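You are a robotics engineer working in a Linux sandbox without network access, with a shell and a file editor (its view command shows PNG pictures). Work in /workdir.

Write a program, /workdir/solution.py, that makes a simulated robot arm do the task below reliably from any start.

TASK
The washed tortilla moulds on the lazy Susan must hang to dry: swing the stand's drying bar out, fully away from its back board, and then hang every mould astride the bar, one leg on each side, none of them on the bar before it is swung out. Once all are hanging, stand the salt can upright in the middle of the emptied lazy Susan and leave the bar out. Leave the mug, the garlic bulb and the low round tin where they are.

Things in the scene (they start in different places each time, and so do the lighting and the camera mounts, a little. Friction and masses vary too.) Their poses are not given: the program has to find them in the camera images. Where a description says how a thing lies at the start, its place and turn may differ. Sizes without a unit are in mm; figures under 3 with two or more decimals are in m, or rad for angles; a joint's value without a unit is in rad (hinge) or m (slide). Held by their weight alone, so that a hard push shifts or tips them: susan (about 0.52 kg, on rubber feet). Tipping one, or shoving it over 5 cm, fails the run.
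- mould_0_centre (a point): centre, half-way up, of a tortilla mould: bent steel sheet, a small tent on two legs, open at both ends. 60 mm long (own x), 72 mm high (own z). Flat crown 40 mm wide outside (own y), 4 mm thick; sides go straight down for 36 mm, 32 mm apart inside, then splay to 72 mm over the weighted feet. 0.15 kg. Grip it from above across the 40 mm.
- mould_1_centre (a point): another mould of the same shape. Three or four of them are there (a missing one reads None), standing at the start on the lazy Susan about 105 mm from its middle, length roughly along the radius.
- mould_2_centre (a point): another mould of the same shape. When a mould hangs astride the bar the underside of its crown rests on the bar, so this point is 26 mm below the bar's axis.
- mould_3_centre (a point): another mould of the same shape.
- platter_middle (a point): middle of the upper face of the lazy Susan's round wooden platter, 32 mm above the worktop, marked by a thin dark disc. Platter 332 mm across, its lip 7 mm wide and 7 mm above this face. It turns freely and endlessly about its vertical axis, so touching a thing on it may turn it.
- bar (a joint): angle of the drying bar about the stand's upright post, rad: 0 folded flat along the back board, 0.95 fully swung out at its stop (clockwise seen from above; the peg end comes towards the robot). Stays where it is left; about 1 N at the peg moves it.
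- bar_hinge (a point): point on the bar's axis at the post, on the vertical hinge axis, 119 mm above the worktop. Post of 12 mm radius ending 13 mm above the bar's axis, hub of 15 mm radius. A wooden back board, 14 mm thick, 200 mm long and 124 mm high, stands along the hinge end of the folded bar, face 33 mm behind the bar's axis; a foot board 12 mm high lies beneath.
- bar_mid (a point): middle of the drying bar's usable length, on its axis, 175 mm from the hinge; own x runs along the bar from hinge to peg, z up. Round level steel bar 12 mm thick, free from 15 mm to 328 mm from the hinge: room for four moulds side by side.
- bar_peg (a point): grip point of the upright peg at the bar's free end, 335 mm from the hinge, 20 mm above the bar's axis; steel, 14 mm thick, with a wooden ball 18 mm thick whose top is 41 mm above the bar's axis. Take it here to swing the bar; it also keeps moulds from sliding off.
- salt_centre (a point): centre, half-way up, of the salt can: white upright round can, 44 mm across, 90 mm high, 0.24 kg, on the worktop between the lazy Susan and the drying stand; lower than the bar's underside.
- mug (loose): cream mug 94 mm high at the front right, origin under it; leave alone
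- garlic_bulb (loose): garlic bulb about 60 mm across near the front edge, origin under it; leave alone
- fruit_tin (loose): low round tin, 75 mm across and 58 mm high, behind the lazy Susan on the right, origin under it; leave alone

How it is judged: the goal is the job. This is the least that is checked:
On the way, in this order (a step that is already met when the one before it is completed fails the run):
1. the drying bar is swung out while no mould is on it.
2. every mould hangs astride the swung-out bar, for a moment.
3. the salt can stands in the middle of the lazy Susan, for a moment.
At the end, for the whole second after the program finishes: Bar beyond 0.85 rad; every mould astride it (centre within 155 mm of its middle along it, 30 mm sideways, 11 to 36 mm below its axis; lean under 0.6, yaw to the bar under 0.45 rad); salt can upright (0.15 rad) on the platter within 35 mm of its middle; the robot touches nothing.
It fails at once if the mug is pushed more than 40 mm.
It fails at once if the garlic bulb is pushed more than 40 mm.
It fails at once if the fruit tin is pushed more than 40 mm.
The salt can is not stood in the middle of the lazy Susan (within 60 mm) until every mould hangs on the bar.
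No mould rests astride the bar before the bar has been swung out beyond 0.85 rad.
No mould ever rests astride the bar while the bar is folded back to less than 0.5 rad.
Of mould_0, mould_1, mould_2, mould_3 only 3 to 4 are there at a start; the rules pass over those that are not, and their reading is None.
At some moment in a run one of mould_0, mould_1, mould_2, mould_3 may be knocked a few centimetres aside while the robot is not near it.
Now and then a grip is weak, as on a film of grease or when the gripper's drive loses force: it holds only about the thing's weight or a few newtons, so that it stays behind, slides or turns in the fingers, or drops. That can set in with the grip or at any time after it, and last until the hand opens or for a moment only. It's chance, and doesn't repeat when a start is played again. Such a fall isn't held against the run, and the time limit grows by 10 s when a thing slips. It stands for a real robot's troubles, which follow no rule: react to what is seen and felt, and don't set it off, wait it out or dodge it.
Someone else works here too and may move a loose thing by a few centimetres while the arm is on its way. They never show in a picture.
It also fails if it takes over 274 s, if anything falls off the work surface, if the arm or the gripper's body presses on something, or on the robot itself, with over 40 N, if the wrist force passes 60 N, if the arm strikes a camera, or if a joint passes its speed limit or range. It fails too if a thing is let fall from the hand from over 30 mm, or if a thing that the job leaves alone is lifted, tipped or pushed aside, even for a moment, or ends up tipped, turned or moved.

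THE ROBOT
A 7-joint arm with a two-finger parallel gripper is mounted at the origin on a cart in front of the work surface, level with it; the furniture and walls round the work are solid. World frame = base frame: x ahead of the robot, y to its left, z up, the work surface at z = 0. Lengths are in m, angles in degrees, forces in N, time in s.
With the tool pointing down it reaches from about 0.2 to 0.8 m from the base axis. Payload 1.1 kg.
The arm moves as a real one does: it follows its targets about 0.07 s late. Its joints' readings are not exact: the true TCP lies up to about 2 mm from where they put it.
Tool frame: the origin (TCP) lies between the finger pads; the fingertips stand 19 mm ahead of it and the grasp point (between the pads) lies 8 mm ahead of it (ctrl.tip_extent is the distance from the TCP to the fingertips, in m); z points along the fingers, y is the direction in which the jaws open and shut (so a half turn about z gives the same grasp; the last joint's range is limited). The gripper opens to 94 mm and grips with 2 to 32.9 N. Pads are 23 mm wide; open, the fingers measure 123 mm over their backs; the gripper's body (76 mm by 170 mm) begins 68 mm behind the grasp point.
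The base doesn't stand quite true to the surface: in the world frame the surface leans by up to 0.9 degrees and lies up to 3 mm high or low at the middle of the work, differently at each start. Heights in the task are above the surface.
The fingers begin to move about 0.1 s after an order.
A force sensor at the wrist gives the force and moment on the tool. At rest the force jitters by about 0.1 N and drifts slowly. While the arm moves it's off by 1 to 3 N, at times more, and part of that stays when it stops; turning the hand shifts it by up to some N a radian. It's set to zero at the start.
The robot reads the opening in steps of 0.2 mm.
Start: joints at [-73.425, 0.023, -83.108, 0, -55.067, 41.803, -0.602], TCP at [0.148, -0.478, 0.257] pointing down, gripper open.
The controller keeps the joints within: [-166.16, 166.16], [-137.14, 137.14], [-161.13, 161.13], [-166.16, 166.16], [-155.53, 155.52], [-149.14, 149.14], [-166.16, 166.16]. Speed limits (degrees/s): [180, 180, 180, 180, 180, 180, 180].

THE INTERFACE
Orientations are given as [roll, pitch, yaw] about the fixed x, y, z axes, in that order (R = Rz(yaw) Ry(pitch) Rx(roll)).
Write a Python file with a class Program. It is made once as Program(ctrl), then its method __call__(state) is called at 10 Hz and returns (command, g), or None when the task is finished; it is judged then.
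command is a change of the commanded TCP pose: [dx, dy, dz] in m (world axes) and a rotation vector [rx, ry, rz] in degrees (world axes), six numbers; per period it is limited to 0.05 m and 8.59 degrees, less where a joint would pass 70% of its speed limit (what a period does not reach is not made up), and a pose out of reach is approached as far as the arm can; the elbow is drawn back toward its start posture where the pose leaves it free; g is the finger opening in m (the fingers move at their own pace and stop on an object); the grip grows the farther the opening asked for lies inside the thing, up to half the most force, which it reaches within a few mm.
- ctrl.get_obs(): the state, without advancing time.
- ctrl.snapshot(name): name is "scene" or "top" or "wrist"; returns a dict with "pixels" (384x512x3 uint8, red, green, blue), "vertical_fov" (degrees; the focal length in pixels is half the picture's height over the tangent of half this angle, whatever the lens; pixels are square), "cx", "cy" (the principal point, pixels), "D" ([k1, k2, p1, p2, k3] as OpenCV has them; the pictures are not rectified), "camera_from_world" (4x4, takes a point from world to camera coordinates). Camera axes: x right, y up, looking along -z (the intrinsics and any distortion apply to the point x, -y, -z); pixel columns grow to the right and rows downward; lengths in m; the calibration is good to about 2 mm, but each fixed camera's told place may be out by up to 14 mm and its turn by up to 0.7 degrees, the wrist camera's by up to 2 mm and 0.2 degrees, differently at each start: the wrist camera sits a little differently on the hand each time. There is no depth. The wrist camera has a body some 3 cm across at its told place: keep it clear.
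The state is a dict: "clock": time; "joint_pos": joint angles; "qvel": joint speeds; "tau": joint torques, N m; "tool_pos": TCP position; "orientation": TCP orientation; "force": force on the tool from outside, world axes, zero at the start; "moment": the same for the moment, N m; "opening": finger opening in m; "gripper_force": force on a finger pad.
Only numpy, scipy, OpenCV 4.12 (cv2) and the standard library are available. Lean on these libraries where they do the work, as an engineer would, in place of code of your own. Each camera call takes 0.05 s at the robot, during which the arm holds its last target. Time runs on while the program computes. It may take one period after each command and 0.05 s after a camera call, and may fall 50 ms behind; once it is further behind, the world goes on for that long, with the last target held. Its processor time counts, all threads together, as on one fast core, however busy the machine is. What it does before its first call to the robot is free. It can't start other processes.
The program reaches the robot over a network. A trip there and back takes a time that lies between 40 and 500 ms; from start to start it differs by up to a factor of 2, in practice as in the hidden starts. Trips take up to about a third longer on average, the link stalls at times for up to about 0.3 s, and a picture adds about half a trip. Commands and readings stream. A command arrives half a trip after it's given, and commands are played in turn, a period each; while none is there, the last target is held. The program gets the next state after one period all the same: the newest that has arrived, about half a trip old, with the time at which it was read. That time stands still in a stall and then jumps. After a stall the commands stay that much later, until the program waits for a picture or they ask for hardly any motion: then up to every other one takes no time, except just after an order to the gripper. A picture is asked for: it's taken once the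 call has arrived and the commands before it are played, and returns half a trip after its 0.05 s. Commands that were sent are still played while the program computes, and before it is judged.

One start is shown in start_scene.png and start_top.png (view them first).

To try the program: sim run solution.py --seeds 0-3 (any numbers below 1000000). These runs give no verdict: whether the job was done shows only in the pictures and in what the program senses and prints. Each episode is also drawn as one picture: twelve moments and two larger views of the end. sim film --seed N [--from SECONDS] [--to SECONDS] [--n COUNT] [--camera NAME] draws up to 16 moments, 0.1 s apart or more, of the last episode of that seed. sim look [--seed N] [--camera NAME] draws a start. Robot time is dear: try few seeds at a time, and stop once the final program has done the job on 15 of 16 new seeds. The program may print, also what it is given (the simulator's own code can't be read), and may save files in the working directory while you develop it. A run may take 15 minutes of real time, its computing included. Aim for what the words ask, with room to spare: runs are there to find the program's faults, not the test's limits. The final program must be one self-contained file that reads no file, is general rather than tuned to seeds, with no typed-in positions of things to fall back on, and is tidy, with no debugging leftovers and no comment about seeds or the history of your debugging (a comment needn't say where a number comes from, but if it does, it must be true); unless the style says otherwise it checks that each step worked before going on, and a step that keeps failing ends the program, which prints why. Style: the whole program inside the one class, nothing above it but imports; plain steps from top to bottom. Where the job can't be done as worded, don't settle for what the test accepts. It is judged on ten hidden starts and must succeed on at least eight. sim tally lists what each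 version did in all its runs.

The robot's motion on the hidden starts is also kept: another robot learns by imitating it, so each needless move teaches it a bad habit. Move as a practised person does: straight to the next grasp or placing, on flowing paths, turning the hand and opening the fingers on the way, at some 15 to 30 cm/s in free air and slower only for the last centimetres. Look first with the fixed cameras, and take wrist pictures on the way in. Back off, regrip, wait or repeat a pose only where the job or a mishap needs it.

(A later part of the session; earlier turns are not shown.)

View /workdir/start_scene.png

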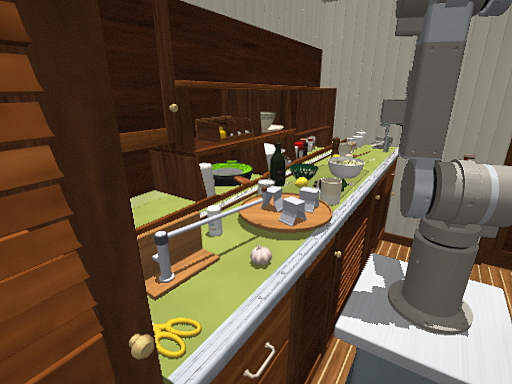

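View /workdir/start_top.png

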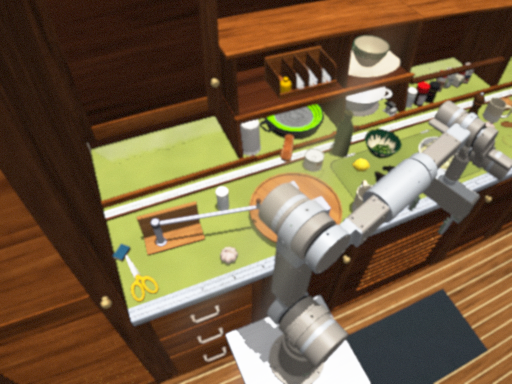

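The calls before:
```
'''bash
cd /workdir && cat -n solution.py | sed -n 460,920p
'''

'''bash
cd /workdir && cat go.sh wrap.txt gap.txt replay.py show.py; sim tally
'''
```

```text
   460	        fingers = [(x, side * (opening / 2 + y), z) for x, side, y, z in
   461	                   product((-0.012, 0, 0.012), (-1, 1), (0, 0.007, 0.015), (-0.019, 0.01, 0.04))]
   462	        points = self.rotation(hand).apply(np.vstack([fingers, self.hand_points])) + hand[:3]
   463	        return np.min(points[:, 2] - self.height_at(heights, points))
   464	
   465	    # ------------------------------------------------------------------ motion
   466	
   467	    def command(self, pose, guarded=True):
   468	        """One period's command; raises a mishap if the held thing is gone or the hand meets something."""
   469	        if self.held and self.state["opening"] < self.grip.width - 0.007:
   470	            thing, self.held = self.held, None
   471	            if self.apart(self.state["tool_pos"], self.grip.pose) > 0.02:
   472	                thing.pose, thing.seen = np.r_[self.state["tool_pos"][:2], thing.pose[2:]], 0
   473	            raise self.Mishap(f"the {thing.kind} slipped")
   474	        if guarded and np.linalg.norm(self.state["force"]) > self.BUMP:
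   475	            raise self.Mishap("the hand ran into something")
   476	        turn = self.rotation(pose) * self.rotation(self.pose).inv()
   477	        change = np.r_[pose[:3] - self.pose[:3], turn.as_rotvec(degrees=True)]
   478	        self.pose = np.array(pose)
   479	        return change, self.opening
   480	
   481	    def trajectory(self, poses, end_speed, top_speed, bend, creep):
   482	        """Pose, speed and way left for each period: corners rounded, gentle braking into the end."""
   483	        corners = np.array([self.pose, *poses]) * self.METRIC
   484	        corners = corners[np.r_[True, np.linalg.norm(np.diff(corners, axis=0), axis=1) > 1e-5]]
   485	        if len(corners) < 2:
   486	            return []
   487	        path, t = [corners[:1]], np.linspace(0, 1, 12)[:, None]
   488	        for before, corner, after in zip(corners, corners[1:], corners[2:]):
   489	            entry, leave = (corner + (end - corner) * min(0.49, bend / np.linalg.norm(end - corner))
   490	                            for end in (before, after))
   491	            path.append((1 - t) ** 2 * entry + 2 * t * (1 - t) * corner + t ** 2 * leave)
   492	        path = np.vstack(path + [corners[-1:]])
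   493	        lengths = np.r_[0, np.cumsum(np.linalg.norm(np.diff(path, axis=0), axis=1))]
   494	        way, ds = np.linspace(0, lengths[-1], 200, retstep=True)
   495	        path = interp1d(lengths, path, axis=0)(way)
   496	        curvature = np.linalg.norm(np.gradient(np.gradient(path, ds, axis=0), ds, axis=0), axis=1)
   497	        squared = np.minimum(top_speed ** 2, 2 * self.ACCELERATION / np.maximum(curvature, 1e-6))
   498	        braking = self.ACCELERATION * np.maximum(way[-1] - way - creep, 0)
   499	        squared = np.minimum(squared, (self.CREEP if creep else end_speed) ** 2 + braking)
   500	        squared[0] = min(squared[0], self.speed ** 2)
   501	        speed = np.sqrt(np.min(squared + 2 * self.ACCELERATION * np.abs(way[:, None] - way), axis=1))
   502	        times = np.r_[0, np.cumsum(2 * ds / (speed[1:] + speed[:-1]))]
   503	        ticks = np.linspace(0, times[-1], max(1, round(times[-1] / self.PERIOD)) + 1)[1:]
   504	        rows = interp1d(times, np.c_[path / self.METRIC, speed, way[-1] - way], axis=0)(ticks)
   505	        return [(row[:6], row[6], row[7]) for row in rows]
   506	
   507	    def move(self, poses, end_speed=0.0, top_speed=SPEED, bend=0.05, creep=0.0, opening=None, guarded=True):
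   508	        """Flow through poses. With creep, go slowly for that last stretch, stop at a contact and return its force."""
   509	        self.opening = opening or self.opening
   510	        periods, pushes = self.trajectory(poses, end_speed, top_speed, bend, creep), []
   511	        way = (poses[-1] - poses[-2])[:3] / np.linalg.norm((poses[-1] - poses[-2])[:3]) if creep else np.zeros(3)
   512	        for pose, self.speed, left in periods + periods[-1:] * (5 if creep else 0):
   513	            pushes.append(-self.state["force"] @ way)
   514	            push = pushes[-1] - np.median(pushes[-9:])
   515	            if left < creep + 0.02 and push > self.CONTACT:
   516	                self.speed, lead = 0.0, (self.pose[:3] - self.state["tool_pos"]) @ way
   517	                yield self.command(self.pose - np.r_[lead * way, 0, 0, 0], guarded=False)
   518	                return push
   519	            yield self.command(pose, guarded)
   520	        return np.mean(pushes[-3:]) - np.median(pushes[-22:-12]) if creep else 0.0  # a thing that gives pushes softly
   521	
   522	    def settle(self):
   523	        """Come to rest and take over the pose that was reached: a fast tilt may have been cut short."""
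   524	        for period in range(12):
   525	            yield self.command(self.pose)
   526	            if period > 1 and np.abs(self.state["qvel"]).max() < 1:
   527	                roll, pitch, yaw = self.state["orientation"]
   528	                self.pose = np.r_[self.state["tool_pos"], yaw % 360, pitch, roll % 360 - 180]
   529	                return
   530	
   531	    def close(self, opening):
   532	        """Stand still until the fingers have closed to an opening or grip something."""
   533	        self.opening = opening
   534	        for _ in range(12):
   535	            yield self.command(self.pose, guarded=False)
   536	            if self.state["opening"] < opening + 0.003 or self.state["gripper_force"] > 8:
   537	                return
   538	
   539	    def let_go(self, opening):
   540	        """Stand still until the fingers have begun to open."""
   541	        self.opening, start = opening, self.state["opening"]
   542	        for _ in range(12):
   543	            yield self.command(self.pose, guarded=False)
   544	            if self.state["opening"] > start + 0.002:
   545	                return
   546	
   547	    # ------------------------------------------------------------------ measuring
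   548	
   549	    def measure_peg(self, view):
   550	        """Fit the peg's place, the bar's direction and the foot board's, which tells where the stop is."""
   551	        votes = self.evidence(view, self.worktop(), self.shape("platter", self.platter) + self.outlines(self.things))
   552	
   553	        def bar(numbers):
   554	            x, y, direction = numbers
   555	            return np.r_[np.r_[x, y, self.platter[2]] - self.PEG_RADIUS * self.heading(direction), direction, 0, 0]
   556	
   557	        def corner(numbers):
   558	            return self.shape("board corner", np.r_[numbers[:2], self.stand[2], numbers[2], 0, 0])
   559	
   560	        start, across = np.r_[self.on_bar(self.PEG_RADIUS)[:2], self.bar[3]], self.heading(self.bar[3] + 90)
   561	        best = max((start + offset * across for offset in np.arange(-0.05, 0.051, 0.005)),
   562	                   key=lambda numbers: self.score([votes], self.shape("bar", bar(numbers))))
   563	        for steps in ([0.006, 0.01, 1.5], [0.003, 0.004, 0.5]):
   564	            best = self.fit([votes], lambda numbers: self.shape("bar", bar(numbers)), best, steps)
   565	        if self.score([votes], self.shape("bar", bar(best))) < 1500:
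   566	            return False
   567	        shift = np.r_[(bar(best) - self.bar)[:3], 0, 0, 0]  # the top camera's error
   568	        self.bar, self.stand, self.hinge_known = bar(best), self.stand + shift, True
   569	        for thing in self.things:
   570	            if thing.seen == self.ROUGH:
   571	                thing.pose = thing.pose + shift
   572	        x, y, _ = self.stand[:3] + self.rotation(self.stand).apply([0.145, -0.03, 0])
   573	        tries = [self.fit([votes], corner, np.r_[x, y, self.stand[3] + turn], [0.004, 0.004, 2], 0.1) for turn in (0, -3)]
   574	        self.stand[3] = max(tries, key=lambda numbers: self.score([votes], corner(numbers)))[2]
   575	        return True
   576	
   577	    def measure_bar(self, view):
   578	        """Fit the bar's direction, and the hinge's place too if the post is in the picture."""
   579	        votes = self.evidence(view, self.worktop(), self.outlines(self.loose()) + self.in_hand())
   580	        slack = 0.002 if self.project(view, self.bar[None, :3] + [0, 0, self.BAR_Z])[0, 1] > 30 else 0
   581	
   582	        def build(bar):
   583	            return self.shape("stand", np.r_[bar[:3], self.stand[3:]]) + self.shape("bar", bar)
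   584	
   585	        directions = np.r_[self.bar[3], self.stand[3] - np.arange(0, self.SWING + 3, 1.5)]
   586	        bar = max((np.r_[self.bar[:3], direction, 0, 0] for direction in directions),
   587	                  key=lambda bar: self.score([votes], self.shape("bar", bar)))
   588	        bar = self.fit([votes], build, bar, [slack, slack, 0, 0.7], 0.1)
   589	        if self.score([votes], self.shape("bar", bar)) < 400:
   590	            return False
   591	        self.shift_bar(bar)
   592	        return True
   593	
   594	    def shift_bar(self, bar):
   595	        """Take a new pose for the bar; what hangs on it goes along."""
   596	        for mould in self.hanging():
   597	            place = bar[:3] + self.rotation(bar).apply(self.bar_frame(mould.pose))
   598	            mould.pose = np.r_[place, (mould.pose + bar - self.bar)[3:]]
   599	        self.bar, self.stand[:3] = bar, bar[:3]
   600	
   601	    def left_on_platter(self, view):
   602	        """Where a fixed camera sees grey on the platter's face, or None."""
   603	        apparent = self.platter
   604	        for step in (0.02, 0.005):
   605	            near = self.worktop((self.platter[1] - 0.25, self.platter[1] + 0.2))
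   606	            apparent = self.refit([self.evidence(view, near)], "platter", apparent, [step, step])
   607	        view.matrix[:, 3] += view.matrix[:, :3] @ (apparent - self.platter)[:3]
   608	        known = self.mask(view, self.shape("bar", self.bar) + self.outlines(self.things), grow=5)
   609	        grey = (view.colour == self.GREY) & self.mask(view, self.shape("face", self.platter)) & ~known
   610	        if np.count_nonzero(grey) < 12:
   611	            return None
   612	        return self.unproject(view, np.argwhere(grey).mean(axis=0)[::-1], 0.05)
   613	
   614	    def track(self, views):
   615	        """Explain each grey patch on the platter or the worktop as a thing; returns the things that were seen."""
   616	        view, pending, found = views[-1], self.loose(), []
   617	        area = self.shape("platter", self.platter) + self.worktop((self.platter[1] - 0.08, self.WORKTOP_Y[1] - 0.05))
   618	        zone = self.worktop() + self.shape("platter", self.platter + 0.05 * self.UP) + area
   619	        known = self.furniture() + self.in_hand()
   620	        for thing in pending:
   621	            pieces = self.outlines([thing])
   622	            bare = np.count_nonzero(view.colour[self.mask(view, pieces)] > self.GREY)
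   623	            if thing.kind == "mould" and bare > 0.6 * self.area(view, pieces):
   624	                thing.seen = 0
   625	        patches = (self.evidence(view, area, known).votes[self.GREY] > 0).astype(np.uint8)
   626	        if any(not thing.seen or self.lean(thing.pose) > self.UPRIGHT for thing in pending):
   627	            for outline in cv2.findContours(patches, cv2.RETR_EXTERNAL, cv2.CHAIN_APPROX_SIMPLE)[0]:
   628	                hull = cv2.convexHull(outline)
   629	                if 200 < cv2.contourArea(outline) < 0.6 * cv2.contourArea(hull):  # a mould on its end is a thin U
   630	                    cv2.fillConvexPoly(patches, hull, 1)
   631	        for _ in range(7):
   632	            _, radius, _, pixel = cv2.minMaxLoc(cv2.distanceTransform(patches, cv2.DIST_L2, 3))
   633	            if radius < 9:
   634	                break
   635	            place = self.unproject(view, pixel, 0.07)
   636	            others = [thing for thing in pending if thing.seen and self.apart(thing.pose, place) > 0.05]
   637	            votes = [self.evidence(each, zone, known + self.outlines(others)) for each in views]
   638	            kind, pose, seen, misfit = self.identify(votes, place, pending)
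   639	            if kind == "can" and self.lean(pose) > 60:
   640	                pose = max(pose, pose + [0, 0, 0, 180, 0, 0], key=lambda pose: self.groove(view, pose))
   641	            patches[self.mask(view, self.hull(self.shape(kind, pose)), grow=4)] = 0
   642	            cv2.circle(patches, pixel, 22, 0, cv2.FILLED)
   643	            thing = misfit < 0.15 and seen > 0.08 and self.match(kind, pose, seen, pending)
   644	            if thing:
   645	                found.append(thing)
   646	                known += self.shape(kind, pose)
   647	                pending = [other for other in pending if other is not thing]
   648	        return found
   649	
   650	    def identify(self, votes, place, pending):
   651	        """The kind and pose that best explain the patch at a place, and how well they do.
   652	
   653	        What is expected there is tried first, then anything standing, then lying or leaning things."""
   654	        round_thing = min(self.can, self.garlic, key=lambda thing: self.apart(thing.pose, place))
   655	        if not self.can.seen and self.apart(self.garlic.pose, place) > 0.035:
   656	            round_thing = self.can  # from straight above the two look alike, so their places tell them apart
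   657	        possible = [thing for thing in pending if thing.kind == "mould" or thing is round_thing]
   658	        near = [thing for thing in possible if thing.seen and self.apart(thing.pose, place) < 0.07]
   659	        upset = {thing.kind for thing in possible if not thing.seen or thing in near and self.lean(thing.pose) > self.UPRIGHT}
   660	        expected = [(thing.kind, thing.pose) for thing in near]
   661	        standing = [(kind, np.r_[place[:2], self.resting_z(kind, place), yaw, 0, 0])
   662	                    for kind in sorted({"mould", *upset, *(thing.kind for thing in near)})
   663	                    for yaw in ((0, 60, 120) if kind == "mould" else [0])]
   664	        if abs(self.bar_frame(place)[1]) < 0.04:
   665	            standing.append(("mould", self.hung_at(self.bar_frame(place)[0])))
   666	        lying = [(kind, self.laid(kind, np.r_[place, yaw, pitch, roll]))
   667	                 for kind, pitch, roll in self.FALLEN if kind in upset for yaw in range(0, 360, 45)]
   668	
   669	        def settle(kind, pose, step):
   670	            turns, sways = kind == "mould" or self.lean(pose) > self.UPRIGHT, self.hangs(self.Thing(kind, pose, 1))
   671	            return kind, self.refit(votes, kind, pose, [step, step, 0, 1500 * step * turns, 0, 1000 * step * sways], 0.15)
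   672	
   673	        tries = []
   674	        for starts in filter(None, (expected, standing, lying)):
   675	            tries += [settle(kind, pose, 0.008) for kind, pose in starts]
   676	            kind, pose = settle(*max(tries, key=lambda each: self.score(votes, self.shape(*each))), 0.003)
   677	            seen, misfit = self.agreement(votes[-1], self.shape(kind, pose))
   678	            if misfit < (0.05 if upset else 0.07 if kind == "mould" else 0.12) and seen > 0.05:
   679	                return kind, pose, seen, misfit
   680	        if kind in upset and len(votes) > 1:
   681	            for _ in range(3):
   682	                pose = self.refit(votes, kind, pose, [0.005, 0.005, 0.005, 10, 10, 10])
   683	        return kind, pose, *self.agreement(votes[-1], self.shape(kind, pose))
   684	
   685	    def groove(self, view, pose):
   686	        """How clearly a lying can shows the dark line under its lid at the end that the pose takes for the top."""
   687	        axis = self.rotation(pose).apply([0, 0, 1])
   688	        points = [pose[:3] + [0, 0, 0.02] + along * axis + across * np.cross(axis, [0, 0, 1])
   689	                  for along, across in product(np.linspace(0.024, 0.040, 17), np.linspace(-0.012, 0.012, 9))]
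   690	        pixels = self.project(view, np.array(points)).reshape(17, 9, 2).astype(np.float32)
   691	        profile = np.median(cv2.remap(view.brightness, pixels, None, cv2.INTER_LINEAR), axis=1) + 1
   692	        return np.max(np.minimum(profile[:-6], profile[6:]) / profile[3:-3])
   693	
   694	    def match(self, kind, pose, seen, pending):
   695	        """Give a sighting to the thing it belongs to, or enter a new mould."""
   696	        same = [thing for thing in pending if thing.kind == kind and
   697	                (self.apart(thing.pose, pose) < 0.06 or seen > 0.3 and not thing.seen)]
   698	        if same:
   699	            thing = min(same, key=lambda thing: self.apart(thing.pose, pose))
   700	            if seen > min(thing.seen, 0.3):
   701	                thing.pose, thing.seen = pose, seen
   702	            return thing
   703	        if kind == "mould" and self.apart(pose, self.platter) < 0.15:
   704	            self.things.append(self.Thing(kind, pose, seen))
   705	            return self.things[-1]
   706	        return None
   707	
   708	    # ------------------------------------------------------------------ shapes
   709	
   710	    def make_shapes(self):
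   711	        """Each shape is a list of (colour, corners of a convex piece), farthest piece first. Sizes in mm."""
   712	        def grid(xs, ys, zs):
   713	            return np.array(list(product(xs, ys, zs))) / 1000
   714	
   715	        def round_body(rings, x=0, sides=16):
   716	            angles = np.linspace(0, 2 * np.pi, sides, endpoint=False)
   717	            return np.array([(x + r * np.cos(a), r * np.sin(a), z) for r, z in rings for a in angles]) / 1000
   718	
   719	        grey, wood, ends = self.GREY, self.WOOD, (-30, 30)
   720	        mould = [(grey, grid(ends, (-20, 20), (32, 36)))]
   721	        for s in (-1, 1):
   722	            mould += [(grey, grid(ends, (16 * s, 20 * s), (0, 36))),
   723	                      (grey, np.vstack([grid(ends, (16 * s, 20 * s), [0]), grid(ends, (31 * s, 36 * s), [-36])]))]
   724	        boards = [(wood, grid((-55, 145), (33, 47), (0, 124))), (wood, grid((-55, 145), (-30, 47), (0, 12)))]
   725	        self.shapes = {
   726	            "mould": mould,
   727	            "can": [(grey, round_body([(20, -45), (21, 45)]))],
   728	            "garlic": [(grey, round_body([(15, -24), (28, -10), (28, 6), (12, 24), (2, 38)]))],
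   729	            "platter": [(wood, round_body([(165, 22), (165, 39)], sides=48))],
   730	            "face": [(wood, round_body([(145, 32)], sides=48))],
   731	            "stand": boards + [(grey, grid((-11, 11), (0, 33), (12, 70))), (grey, round_body([(15, 12), (12, 132)])),
   732	                               (grey, round_body([(15, 110), (15, 128)]))],
   733	            "board corner": [(wood, corners - [0.145, -0.03, 0]) for _, corners in boards],
   734	            "bar": [(grey, round_body([(6, 0), (6, 335)], sides=8)[:, ::-1] + [0, 0, self.BAR_Z]),
   735	                    (grey, round_body([(7, 112), (7, 145)], x=335)),
   736	                    (wood, round_body([(5, 144), (9, 149), (9, 153), (5, 159)], x=335))],
   737	        }
   738	        self.hand_points = np.vstack([grid(np.linspace(-38, 38, 7), np.linspace(-85, 85, 13), (60, 100, 140)),  # body
   739	                                      grid((-88, -52), (-34, 2), (115, 150)),                                   # camera
   740	                                      grid((-50, 0, 50), (-50, 0, 50), (200, 260, 320, 380))])                  # wrist
   741	
   742	    def shape(self, kind, pose):
   743	        """The pieces of a thing at a pose, in world coordinates."""
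   744	        turn = self.rotation(pose).as_matrix().T
   745	        return [(colour, corners @ turn + pose[:3]) for colour, corners in self.shapes[kind]]
   746	
   747	    def outlines(self, things):
   748	        return [piece for thing in things for piece in self.shape(thing.kind, thing.pose)]
   749	
   750	    def hull(self, pieces):
   751	        return [(self.GREY, np.vstack([corners for _, corners in pieces]))]
   752	
   753	    def loose(self):
   754	        return [thing for thing in self.things if thing is not self.held]
   755	
   756	    def in_hand(self):
   757	        return self.shape(self.held.kind, self.carried(self.pose)) if self.held else []
   758	
   759	    def furniture(self):
   760	        return self.shape("platter", self.platter) + self.shape("stand", self.stand) + self.shape("bar", self.bar)
   761	
   762	    def worktop(self, ys=WORKTOP_Y):
   763	        return [(self.GREEN, np.array(list(product(self.WORKTOP_X, ys, [0.0]))))]
   764	
   765	    @staticmethod
   766	    def rotation(pose):
   767	        return Rotation.from_euler("ZYX", pose[3:], degrees=True)
   768	
   769	    @staticmethod
   770	    def heading(yaw):
   771	        return np.array([np.cos(np.radians(yaw)), np.sin(np.radians(yaw)), 0.0])
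   772	
   773	    @staticmethod
   774	    def lean(pose):
   775	        return np.degrees(np.arccos(np.prod(np.cos(np.radians(pose[4:])))))
   776	
   777	    @staticmethod
   778	    def apart(one, other):
   779	        return np.hypot(one[0] - other[0], one[1] - other[1])
   780	
   781	    # ------------------------------------------------------------------ pictures
   782	
   783	    def picture(self, name):
   784	        """Take a picture, rectify it and sort its pixels by colour; 0 marks the robot."""
   785	        shot = self.ctrl.snapshot(name)
   786	        focal = shot["pixels"].shape[0] / 2 / np.tan(np.radians(shot["vertical_fov"]) / 2)
   787	        lens = np.array([[focal, 0, shot["cx"]], [0, focal, shot["cy"]], [0, 0, 1]])
   788	        red, green, blue = cv2.split(cv2.undistort(shot["pixels"], lens, np.asarray(shot["D"])).astype(np.float32) + 3)
   789	        colour = np.where(green < 0.82 * red, self.WOOD, self.GREEN).astype(np.uint8)
   790	        grey = (blue > 0.7 * np.maximum(red, green)) & (red > 0.6 * blue)
   791	        colour[grey] = self.GREY
   792	        if name == "wrist":  # the fingers, and the grey plate in front of the lens
   793	            colour[224:] = 0
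   794	            colour[172:, 264:][grey[172:, 264:]] = 0
   795	        if name == "top":    # the arm is the only broad grey thing
   796	            disc = cv2.getStructuringElement(cv2.MORPH_ELLIPSE, (33, 33))
   797	            arm = cv2.dilate(cv2.morphologyEx(grey.astype(np.uint8), cv2.MORPH_OPEN, disc), np.ones((9, 9), np.uint8))
   798	            colour[grey & (arm > 0)] = 0
   799	        matrix = lens @ np.diag([1, -1, -1]) @ shot["camera_from_world"][:3]
   800	        return SimpleNamespace(colour=colour, brightness=green, matrix=matrix)
   801	
   802	    @staticmethod
   803	    def project(view, points):
   804	        image = points @ view.matrix[:, :3].T + view.matrix[:, 3]
   805	        return image[:, :2] / np.maximum(image[:, 2:], 0.02)
   806	
   807	    @staticmethod
   808	    def unproject(view, pixel, z):
   809	        """The point at height z that is seen at a pixel."""
   810	        m = view.matrix
   811	        x, y, w = np.linalg.solve(np.c_[m[:, :2], m[:, 2] * z + m[:, 3]], [*pixel, 1])
   812	        return np.array([x / w, y / w, z])
   813	
   814	    def paint(self, view, pieces):
   815	        """Draw pieces as the camera would see them: the window they fall in and its colours."""
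   816	        outlines = [self.project(view, corners) for _, corners in pieces]
   817	        every, size = np.vstack(outlines), view.colour.shape[::-1]
   818	        low = np.clip(every.min(0) - 1, 0, np.subtract(size, 1)).astype(int)
   819	        high = np.clip(every.max(0) + 2, low + 1, size).astype(int)
   820	        canvas = np.zeros((high - low)[::-1], np.uint8)
   821	        for (colour, _), outline in zip(pieces, outlines):
   822	            cv2.fillConvexPoly(canvas, cv2.convexHull(((outline - low) * 16).astype(np.int32)), colour, shift=4)
   823	        return np.s_[low[1]:high[1], low[0]:high[0]], canvas
   824	
   825	    def mask(self, view, pieces, grow=0):
   826	        whole = np.zeros_like(view.colour)
   827	        if pieces:
   828	            window, canvas = self.paint(view, pieces)
   829	            whole[window] = canvas
   830	        return cv2.dilate(whole, np.ones((2 * grow + 1,) * 2, np.uint8)) > 0
   831	
   832	    def evidence(self, view, zone, known=()):
   833	        """Per colour, each pixel's vote for a thing of that colour: +1 if it has the colour and lies in
   834	        the zone, 0 if something known or in front may explain it, otherwise -1."""
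   835	        inside, votes = self.mask(view, zone), {}
   836	        for colour in (self.GREY, self.WOOD):
   837	            free = inside & ~self.mask(view, [piece for piece in known if piece[0] == colour], grow=2)
   838	            match = view.colour == colour
   839	            votes[colour] = (match & free).astype(np.int8) - (~match & (view.colour > self.GREY))
   840	        return SimpleNamespace(colour=view.colour, matrix=view.matrix, votes=votes)
   841	
   842	    def score(self, views, pieces):
   843	        total = 0
   844	        for view in views:
   845	            window, canvas = self.paint(view, pieces)
   846	            for colour in {colour for colour, _ in pieces}:
   847	                total += int(view.votes[colour][window].sum(where=canvas == colour))
   848	        return total
   849	
   850	    def area(self, view, pieces):
   851	        """How many pixels the pieces would cover in a picture without borders."""
   852	        wide = np.array([[1, 0, 500], [0, 1, 500], [0, 0, 1]]) @ view.matrix
   853	        _, canvas = self.paint(SimpleNamespace(colour=np.empty((1400, 1500), np.uint8), matrix=wide), pieces)
   854	        return max(np.count_nonzero(canvas), 1)
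   855	
   856	    def agreement(self, view, pieces):
   857	        """The share of a grey thing's outline that is seen, and how much speaks against it per pixel of its bulk."""
   858	        inside, votes, area = self.mask(view, pieces), view.votes[self.GREY], self.area(view, pieces)
   859	        around = self.mask(view, pieces, grow=6) & ~self.mask(view, pieces, grow=1)
   860	        seen = max(np.count_nonzero(votes[inside] > 0), 1) / area
   861	        against = np.count_nonzero(votes[inside] < 0) + np.count_nonzero(votes[around] > 0)
   862	        return seen, against / (seen * self.area(view, self.hull(pieces)))
   863	
   864	    def fit(self, views, build, start, steps, tolerance=0.05):
   865	        """Adjust the numbers in start that have a step until the pieces built from them match the views."""
   866	        free = np.eye(len(steps), len(start))[np.nonzero(steps)] * np.compress(steps, steps)[:, None]
   867	        simplex = np.vstack([np.zeros(len(free)), np.eye(len(free))])
   868	        best = minimize(lambda u: u @ u - self.score(views, build(start + u @ free)), simplex[0], method="Nelder-Mead",
   869	                        options={"initial_simplex": simplex, "xatol": tolerance, "fatol": np.inf})
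   870	        return start + best.x @ free
   871	
   872	    def refit(self, views, kind, pose, steps, tolerance=0.05):
   873	        return self.fit(views, lambda pose: self.shape(kind, pose), pose, steps, tolerance)
   874	
   875	    def search(self, view, kind, ys, z=0.0, yaw=0.0, step=0.02):
   876	        """The best pose of a thing over a stretch of the worktop."""
   877	        grid = (np.array([x, y, z, yaw, 0, 0]) for x in np.arange(*self.WORKTOP_X, step) for y in np.arange(*ys, step))
   878	        pose = max(grid, key=lambda pose: self.score([view], self.shape(kind, pose)))
   879	        return self.refit([view], kind, pose, [step / 2, step / 2, 0, 3 if yaw else 0])
```

```text
#!/bin/bash
# go.sh seeds [extra wrapper]
cat solution.py wrap.txt $2 > dev.py
sim run dev.py --seeds $1 > out.txt 2>&1
python3 - <<'P'
import re,os
seed=None
for l in open('out.txt'):
    m=re.match(r'seed (\d+):',l)
    if m: seed=m.group(1)
    m=re.search(r'LOG (\S+)',l)
    if m: os.replace(m.group(1),'data/run_%s.pkl'%seed)
    elif 'printed:' not in l: print(l,end='')
P


import pickle, time as _time, traceback
np.set_printoptions(suppress=True, precision=4, linewidth=200)
_Base = Program
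class _Tap:
    def __init__(s, c, owner): s.c = c; s.o = owner; s.tip_extent = c.tip_extent
    def get_obs(s): return s.c.get_obs()
    def snapshot(s, n):
        d = s.c.snapshot(n)
        s.o._pics.append(dict(d, name=n, clock=s.o.state['clock'], step=len(s.o._log), obs=s.c.get_obs(), pose=s.o.pose.copy(), before=s.o._model()))
        return d
class Program(_Base):
    def __init__(s, ctrl):
        s._pics = []; s._log = []
        super().__init__(_Tap(ctrl, s))
    def _model(s):
        m = {k: getattr(s, k).copy() for k in ('platter','stand','bar') if hasattr(s, k)}
        m['things'] = [SimpleNamespace(**dict(vars(t), pose=t.pose.copy())) for t in s.things]
        m['held'] = m['things'][s.things.index(s.held)] if s.held else None
        return m
    def __call__(s, st):
        n = len(s._pics); t = _time.process_time()
        try: r = super().__call__(st)
        except Exception:
            print(traceback.format_exc()); r = None
        for p in s._pics[n:]: p['model'] = s._model()
        s._log.append((st, s.pose.copy(), s.opening, _time.process_time() - t))
        if r is None:
            f = 'data/r_%d.pkl' % int(_time.time() * 1000)
            pickle.dump((s._pics, s._log), open(f, 'wb')); print('LOG', f)
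        return r
    def log(s, *what):
        print(round(s.state["clock"], 1), *[np.round(w, 4) if not isinstance(w, str) else w for w in what])
    VERBOSE = False
    def identify(s, *a):
        r = super().identify(*a)
        if s.VERBOSE or r[3] > .12 or s.lean(r[1]) > 20: s.log('    ', *r)
        return r
    def put_down(s, *a, **k):
        r = yield from super().put_down(*a, **k)
        s.log('seated', r); return r
    def close(s, o):
        if o > .025 and s.VERBOSE: s.log('grip', s.pose)
        yield from super().close(o)
    def measure_bar(s, v):
        r = super().measure_bar(v)
        if s.VERBOSE or not r or abs(s.stand[3] - s.bar[3] - 54.4) > 1.2: s.log('bar', str(r), s.stand[3] - s.bar[3])
        return r
    def left_on_platter(s, v):
        r = super().left_on_platter(v)
        if r is not None: s.log('LEFT', r)
        return r
    def swing_bar(s):
        yield from super().swing_bar()
        s.log('swung', s._stand - s.stand[3])
    def measure_peg(s, v):
        r = super().measure_peg(v); s._stand = s.stand[3]; return r
    def job(s):
        yield from super().job()
        s.picture('scene'); s.picture('top')
        s.log('final can', (s.can.pose - s.platter)[:2], 'hung', np.array([s.bar_frame(m.pose)[:2] for m in s.hanging()]).ravel())
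_P2 = Program
class Program(_P2):
    """Test rig: hangs the first mould too far out, stands the can by the bar, folds the bar back a little."""
    _n = 0
    def next_slot(s):
        return super().next_slot() + (0.058 if s._n == 1 else 0)
    def hang(s):
        s._n += 1
        yield from super().hang()
        if s._n == 1:
            s._n = 1.5
        if s._n == 2.5:
            s._n = 3
            yield from s.fetch(s.can)
            c = s.on_bar(.245) + .052 * s.heading(s.bar[3] + 90); c[2] = s.resting_z('can', c)
            seat = s.hand_for(c, s.bar[3] - 90); s.log('RIG can', seat)
            yield from s.put_down(seat, [s.raised(.19), np.r_[seat[:2], .19, seat[3:]]])
        if s._n == 5:
            s._n = 6; g = s.peg_pose(s.bar[3]); s.log('RIG fold')
            yield from s.move([s.raised(), g + .06 * s.UP, g], opening=.05)
            yield from s.close(.02)
            yield from s.move([s.peg_pose(s.bar[3] + a) for a in (2, 4, 6)], top_speed=.05)
            yield from s.let_go(.05)
            yield from s.move([s.raised(), s.beside_bar(.25, .225)])
    def close_gap(s):
        s.log('close gap'); yield from super().close_gap()
    def set_aside(s):
        s.log('set aside', s.held.kind); yield from super().set_aside()
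# replay measure_bar on every recorded picture of the bar, printing how much of it supports the fit
from util import *
import solution, copy
np.set_printoptions(precision=3,suppress=True)
class C:
    def snapshot(s,n): return s.d
c=C()
for f in sorted(glob.glob('data/run_*')):
    pics,log=pickle.load(open(f,'rb')); out=[]
    for p in pics:
        b=p.get('before',{})
        if p['name']!='wrist' or not b.get('held') or b['held'].kind!='mould': continue
        P=solution.Program(c); c.d=p
        P.platter,P.stand,P.bar=b['platter'].copy(),b['stand'].copy(),b['bar'].copy()
        P.things=[P.Thing(t.kind,t.pose.copy(),t.seen) for t in b['things']]; P.held=P.things[[t is b['held'] for t in b['things']].index(True)]
        P.pose=p['pose']; from types import SimpleNamespace as S
        hand=np.r_[p['pose']]; P.in_hand=lambda: P.shape('mould',hand-[0,0,.027,0,0,0])
        v=P.picture('wrist'); votes=P.evidence(v,P.worktop(),P.outlines(P.loose())+P.in_hand()); ok=P.measure_bar(v)
        out.append((ok,P.score([votes],P.shape('bar',P.bar)),round(float(P.bar[3]-p['model']['bar'][3]),2)))
    print(f,out)
from util import *
import sys, solution
P=solution.Program(None)
def draw(shot):
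    im=cv2.undistort(shot['pixels'],K(shot),shot['D'])[:,:,::-1].copy()
    M=K(shot)@np.diag([1,-1,-1])@shot['camera_from_world'][:3]
    from types import SimpleNamespace as S
    v=S(matrix=M); m=shot.get('model',{})
    pcs=[]
    for k in ('platter','stand','bar'):
        if m.get(k) is not None: pcs+=P.shape(k,m[k])
    pcs+=P.outlines([t for t in m.get('things',[]) if t is not m.get('held')])
    for col,p in pcs:
        cv2.polylines(im,[cv2.convexHull((P.project(v,p)*16).astype(np.int32))],True,(0,0,255) if col==1 else (255,0,0),1,cv2.LINE_AA,4)
    cv2.putText(im,'%.1f'%shot['clock'],(4,378),0,.7,(0,255,255),2)
    return im
if __name__=='__main__':
    pics,log=pickle.load(open('data/run_%s.pkl'%sys.argv[1],'rb'))
    t0,t1=(float(sys.argv[2]),float(sys.argv[3])) if len(sys.argv)>2 else (0,1e9)
    cv2.imwrite('a.png',tile([draw(p) for p in pics if t0<=p['clock']<=t1],4))
versions 1-3: 15 runs
version 4, dev.py: 1 runs, on seeds 1; peak wrist force 24 N, highest fall 1 mm, largest shift of a thing to be left alone 0 mm
version 5, dev.py: 4 runs, on seeds 0-3; peak wrist force 18 N, highest fall 1 mm, largest shift of a thing to be left alone 0 mm
version 6, dev.py: 4 runs, on seeds 3-6; peak wrist force 22 N, highest fall 0 mm, largest shift of a thing to be left alone 0 mm
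version 7, dev.py: 2 runs, on seeds 7-8; peak wrist force 18 N, highest fall 134 mm, largest shift of a thing to be left alone 0 mm
version 8, dev.py: 1 runs, on seeds 6; peak wrist force 17 N, highest fall 50 mm, largest shift of a thing to be left alone 0 mm
version 9, dev.py: 1 runs, on seeds 0; peak wrist force 9 N, highest fall 0 mm, largest shift of a thing to be left alone 0 mm
version 10, dev.py: 1 runs, on seeds 0; peak wrist force 24 N, highest fall 56 mm, largest shift of a thing to be left alone 0 mm
version 11, dev.py: 1 runs, on seeds 1; peak wrist force 12 N, highest fall 0 mm, largest shift of a thing to be left alone 0 mm
version 12, dev.py: 1 runs, on seeds 2; peak wrist force 18 N, highest fall 0 mm, largest shift of a thing to be left alone 0 mm
version 13, dev.py: 1 runs, on seeds 1; peak wrist force 20 N, highest fall 2 mm, largest shift of a thing to be left alone 0 mm
version 14, dev.py: 1 runs, on seeds 2; peak wrist force 10 N, highest fall 0 mm, largest shift of a thing to be left alone 0 mm
version 15, dev.py: 1 runs, on seeds 2; peak wrist force 18 N, highest fall 0 mm, largest shift of a thing to be left alone 0 mm
The program as it stands hasn't run.
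```

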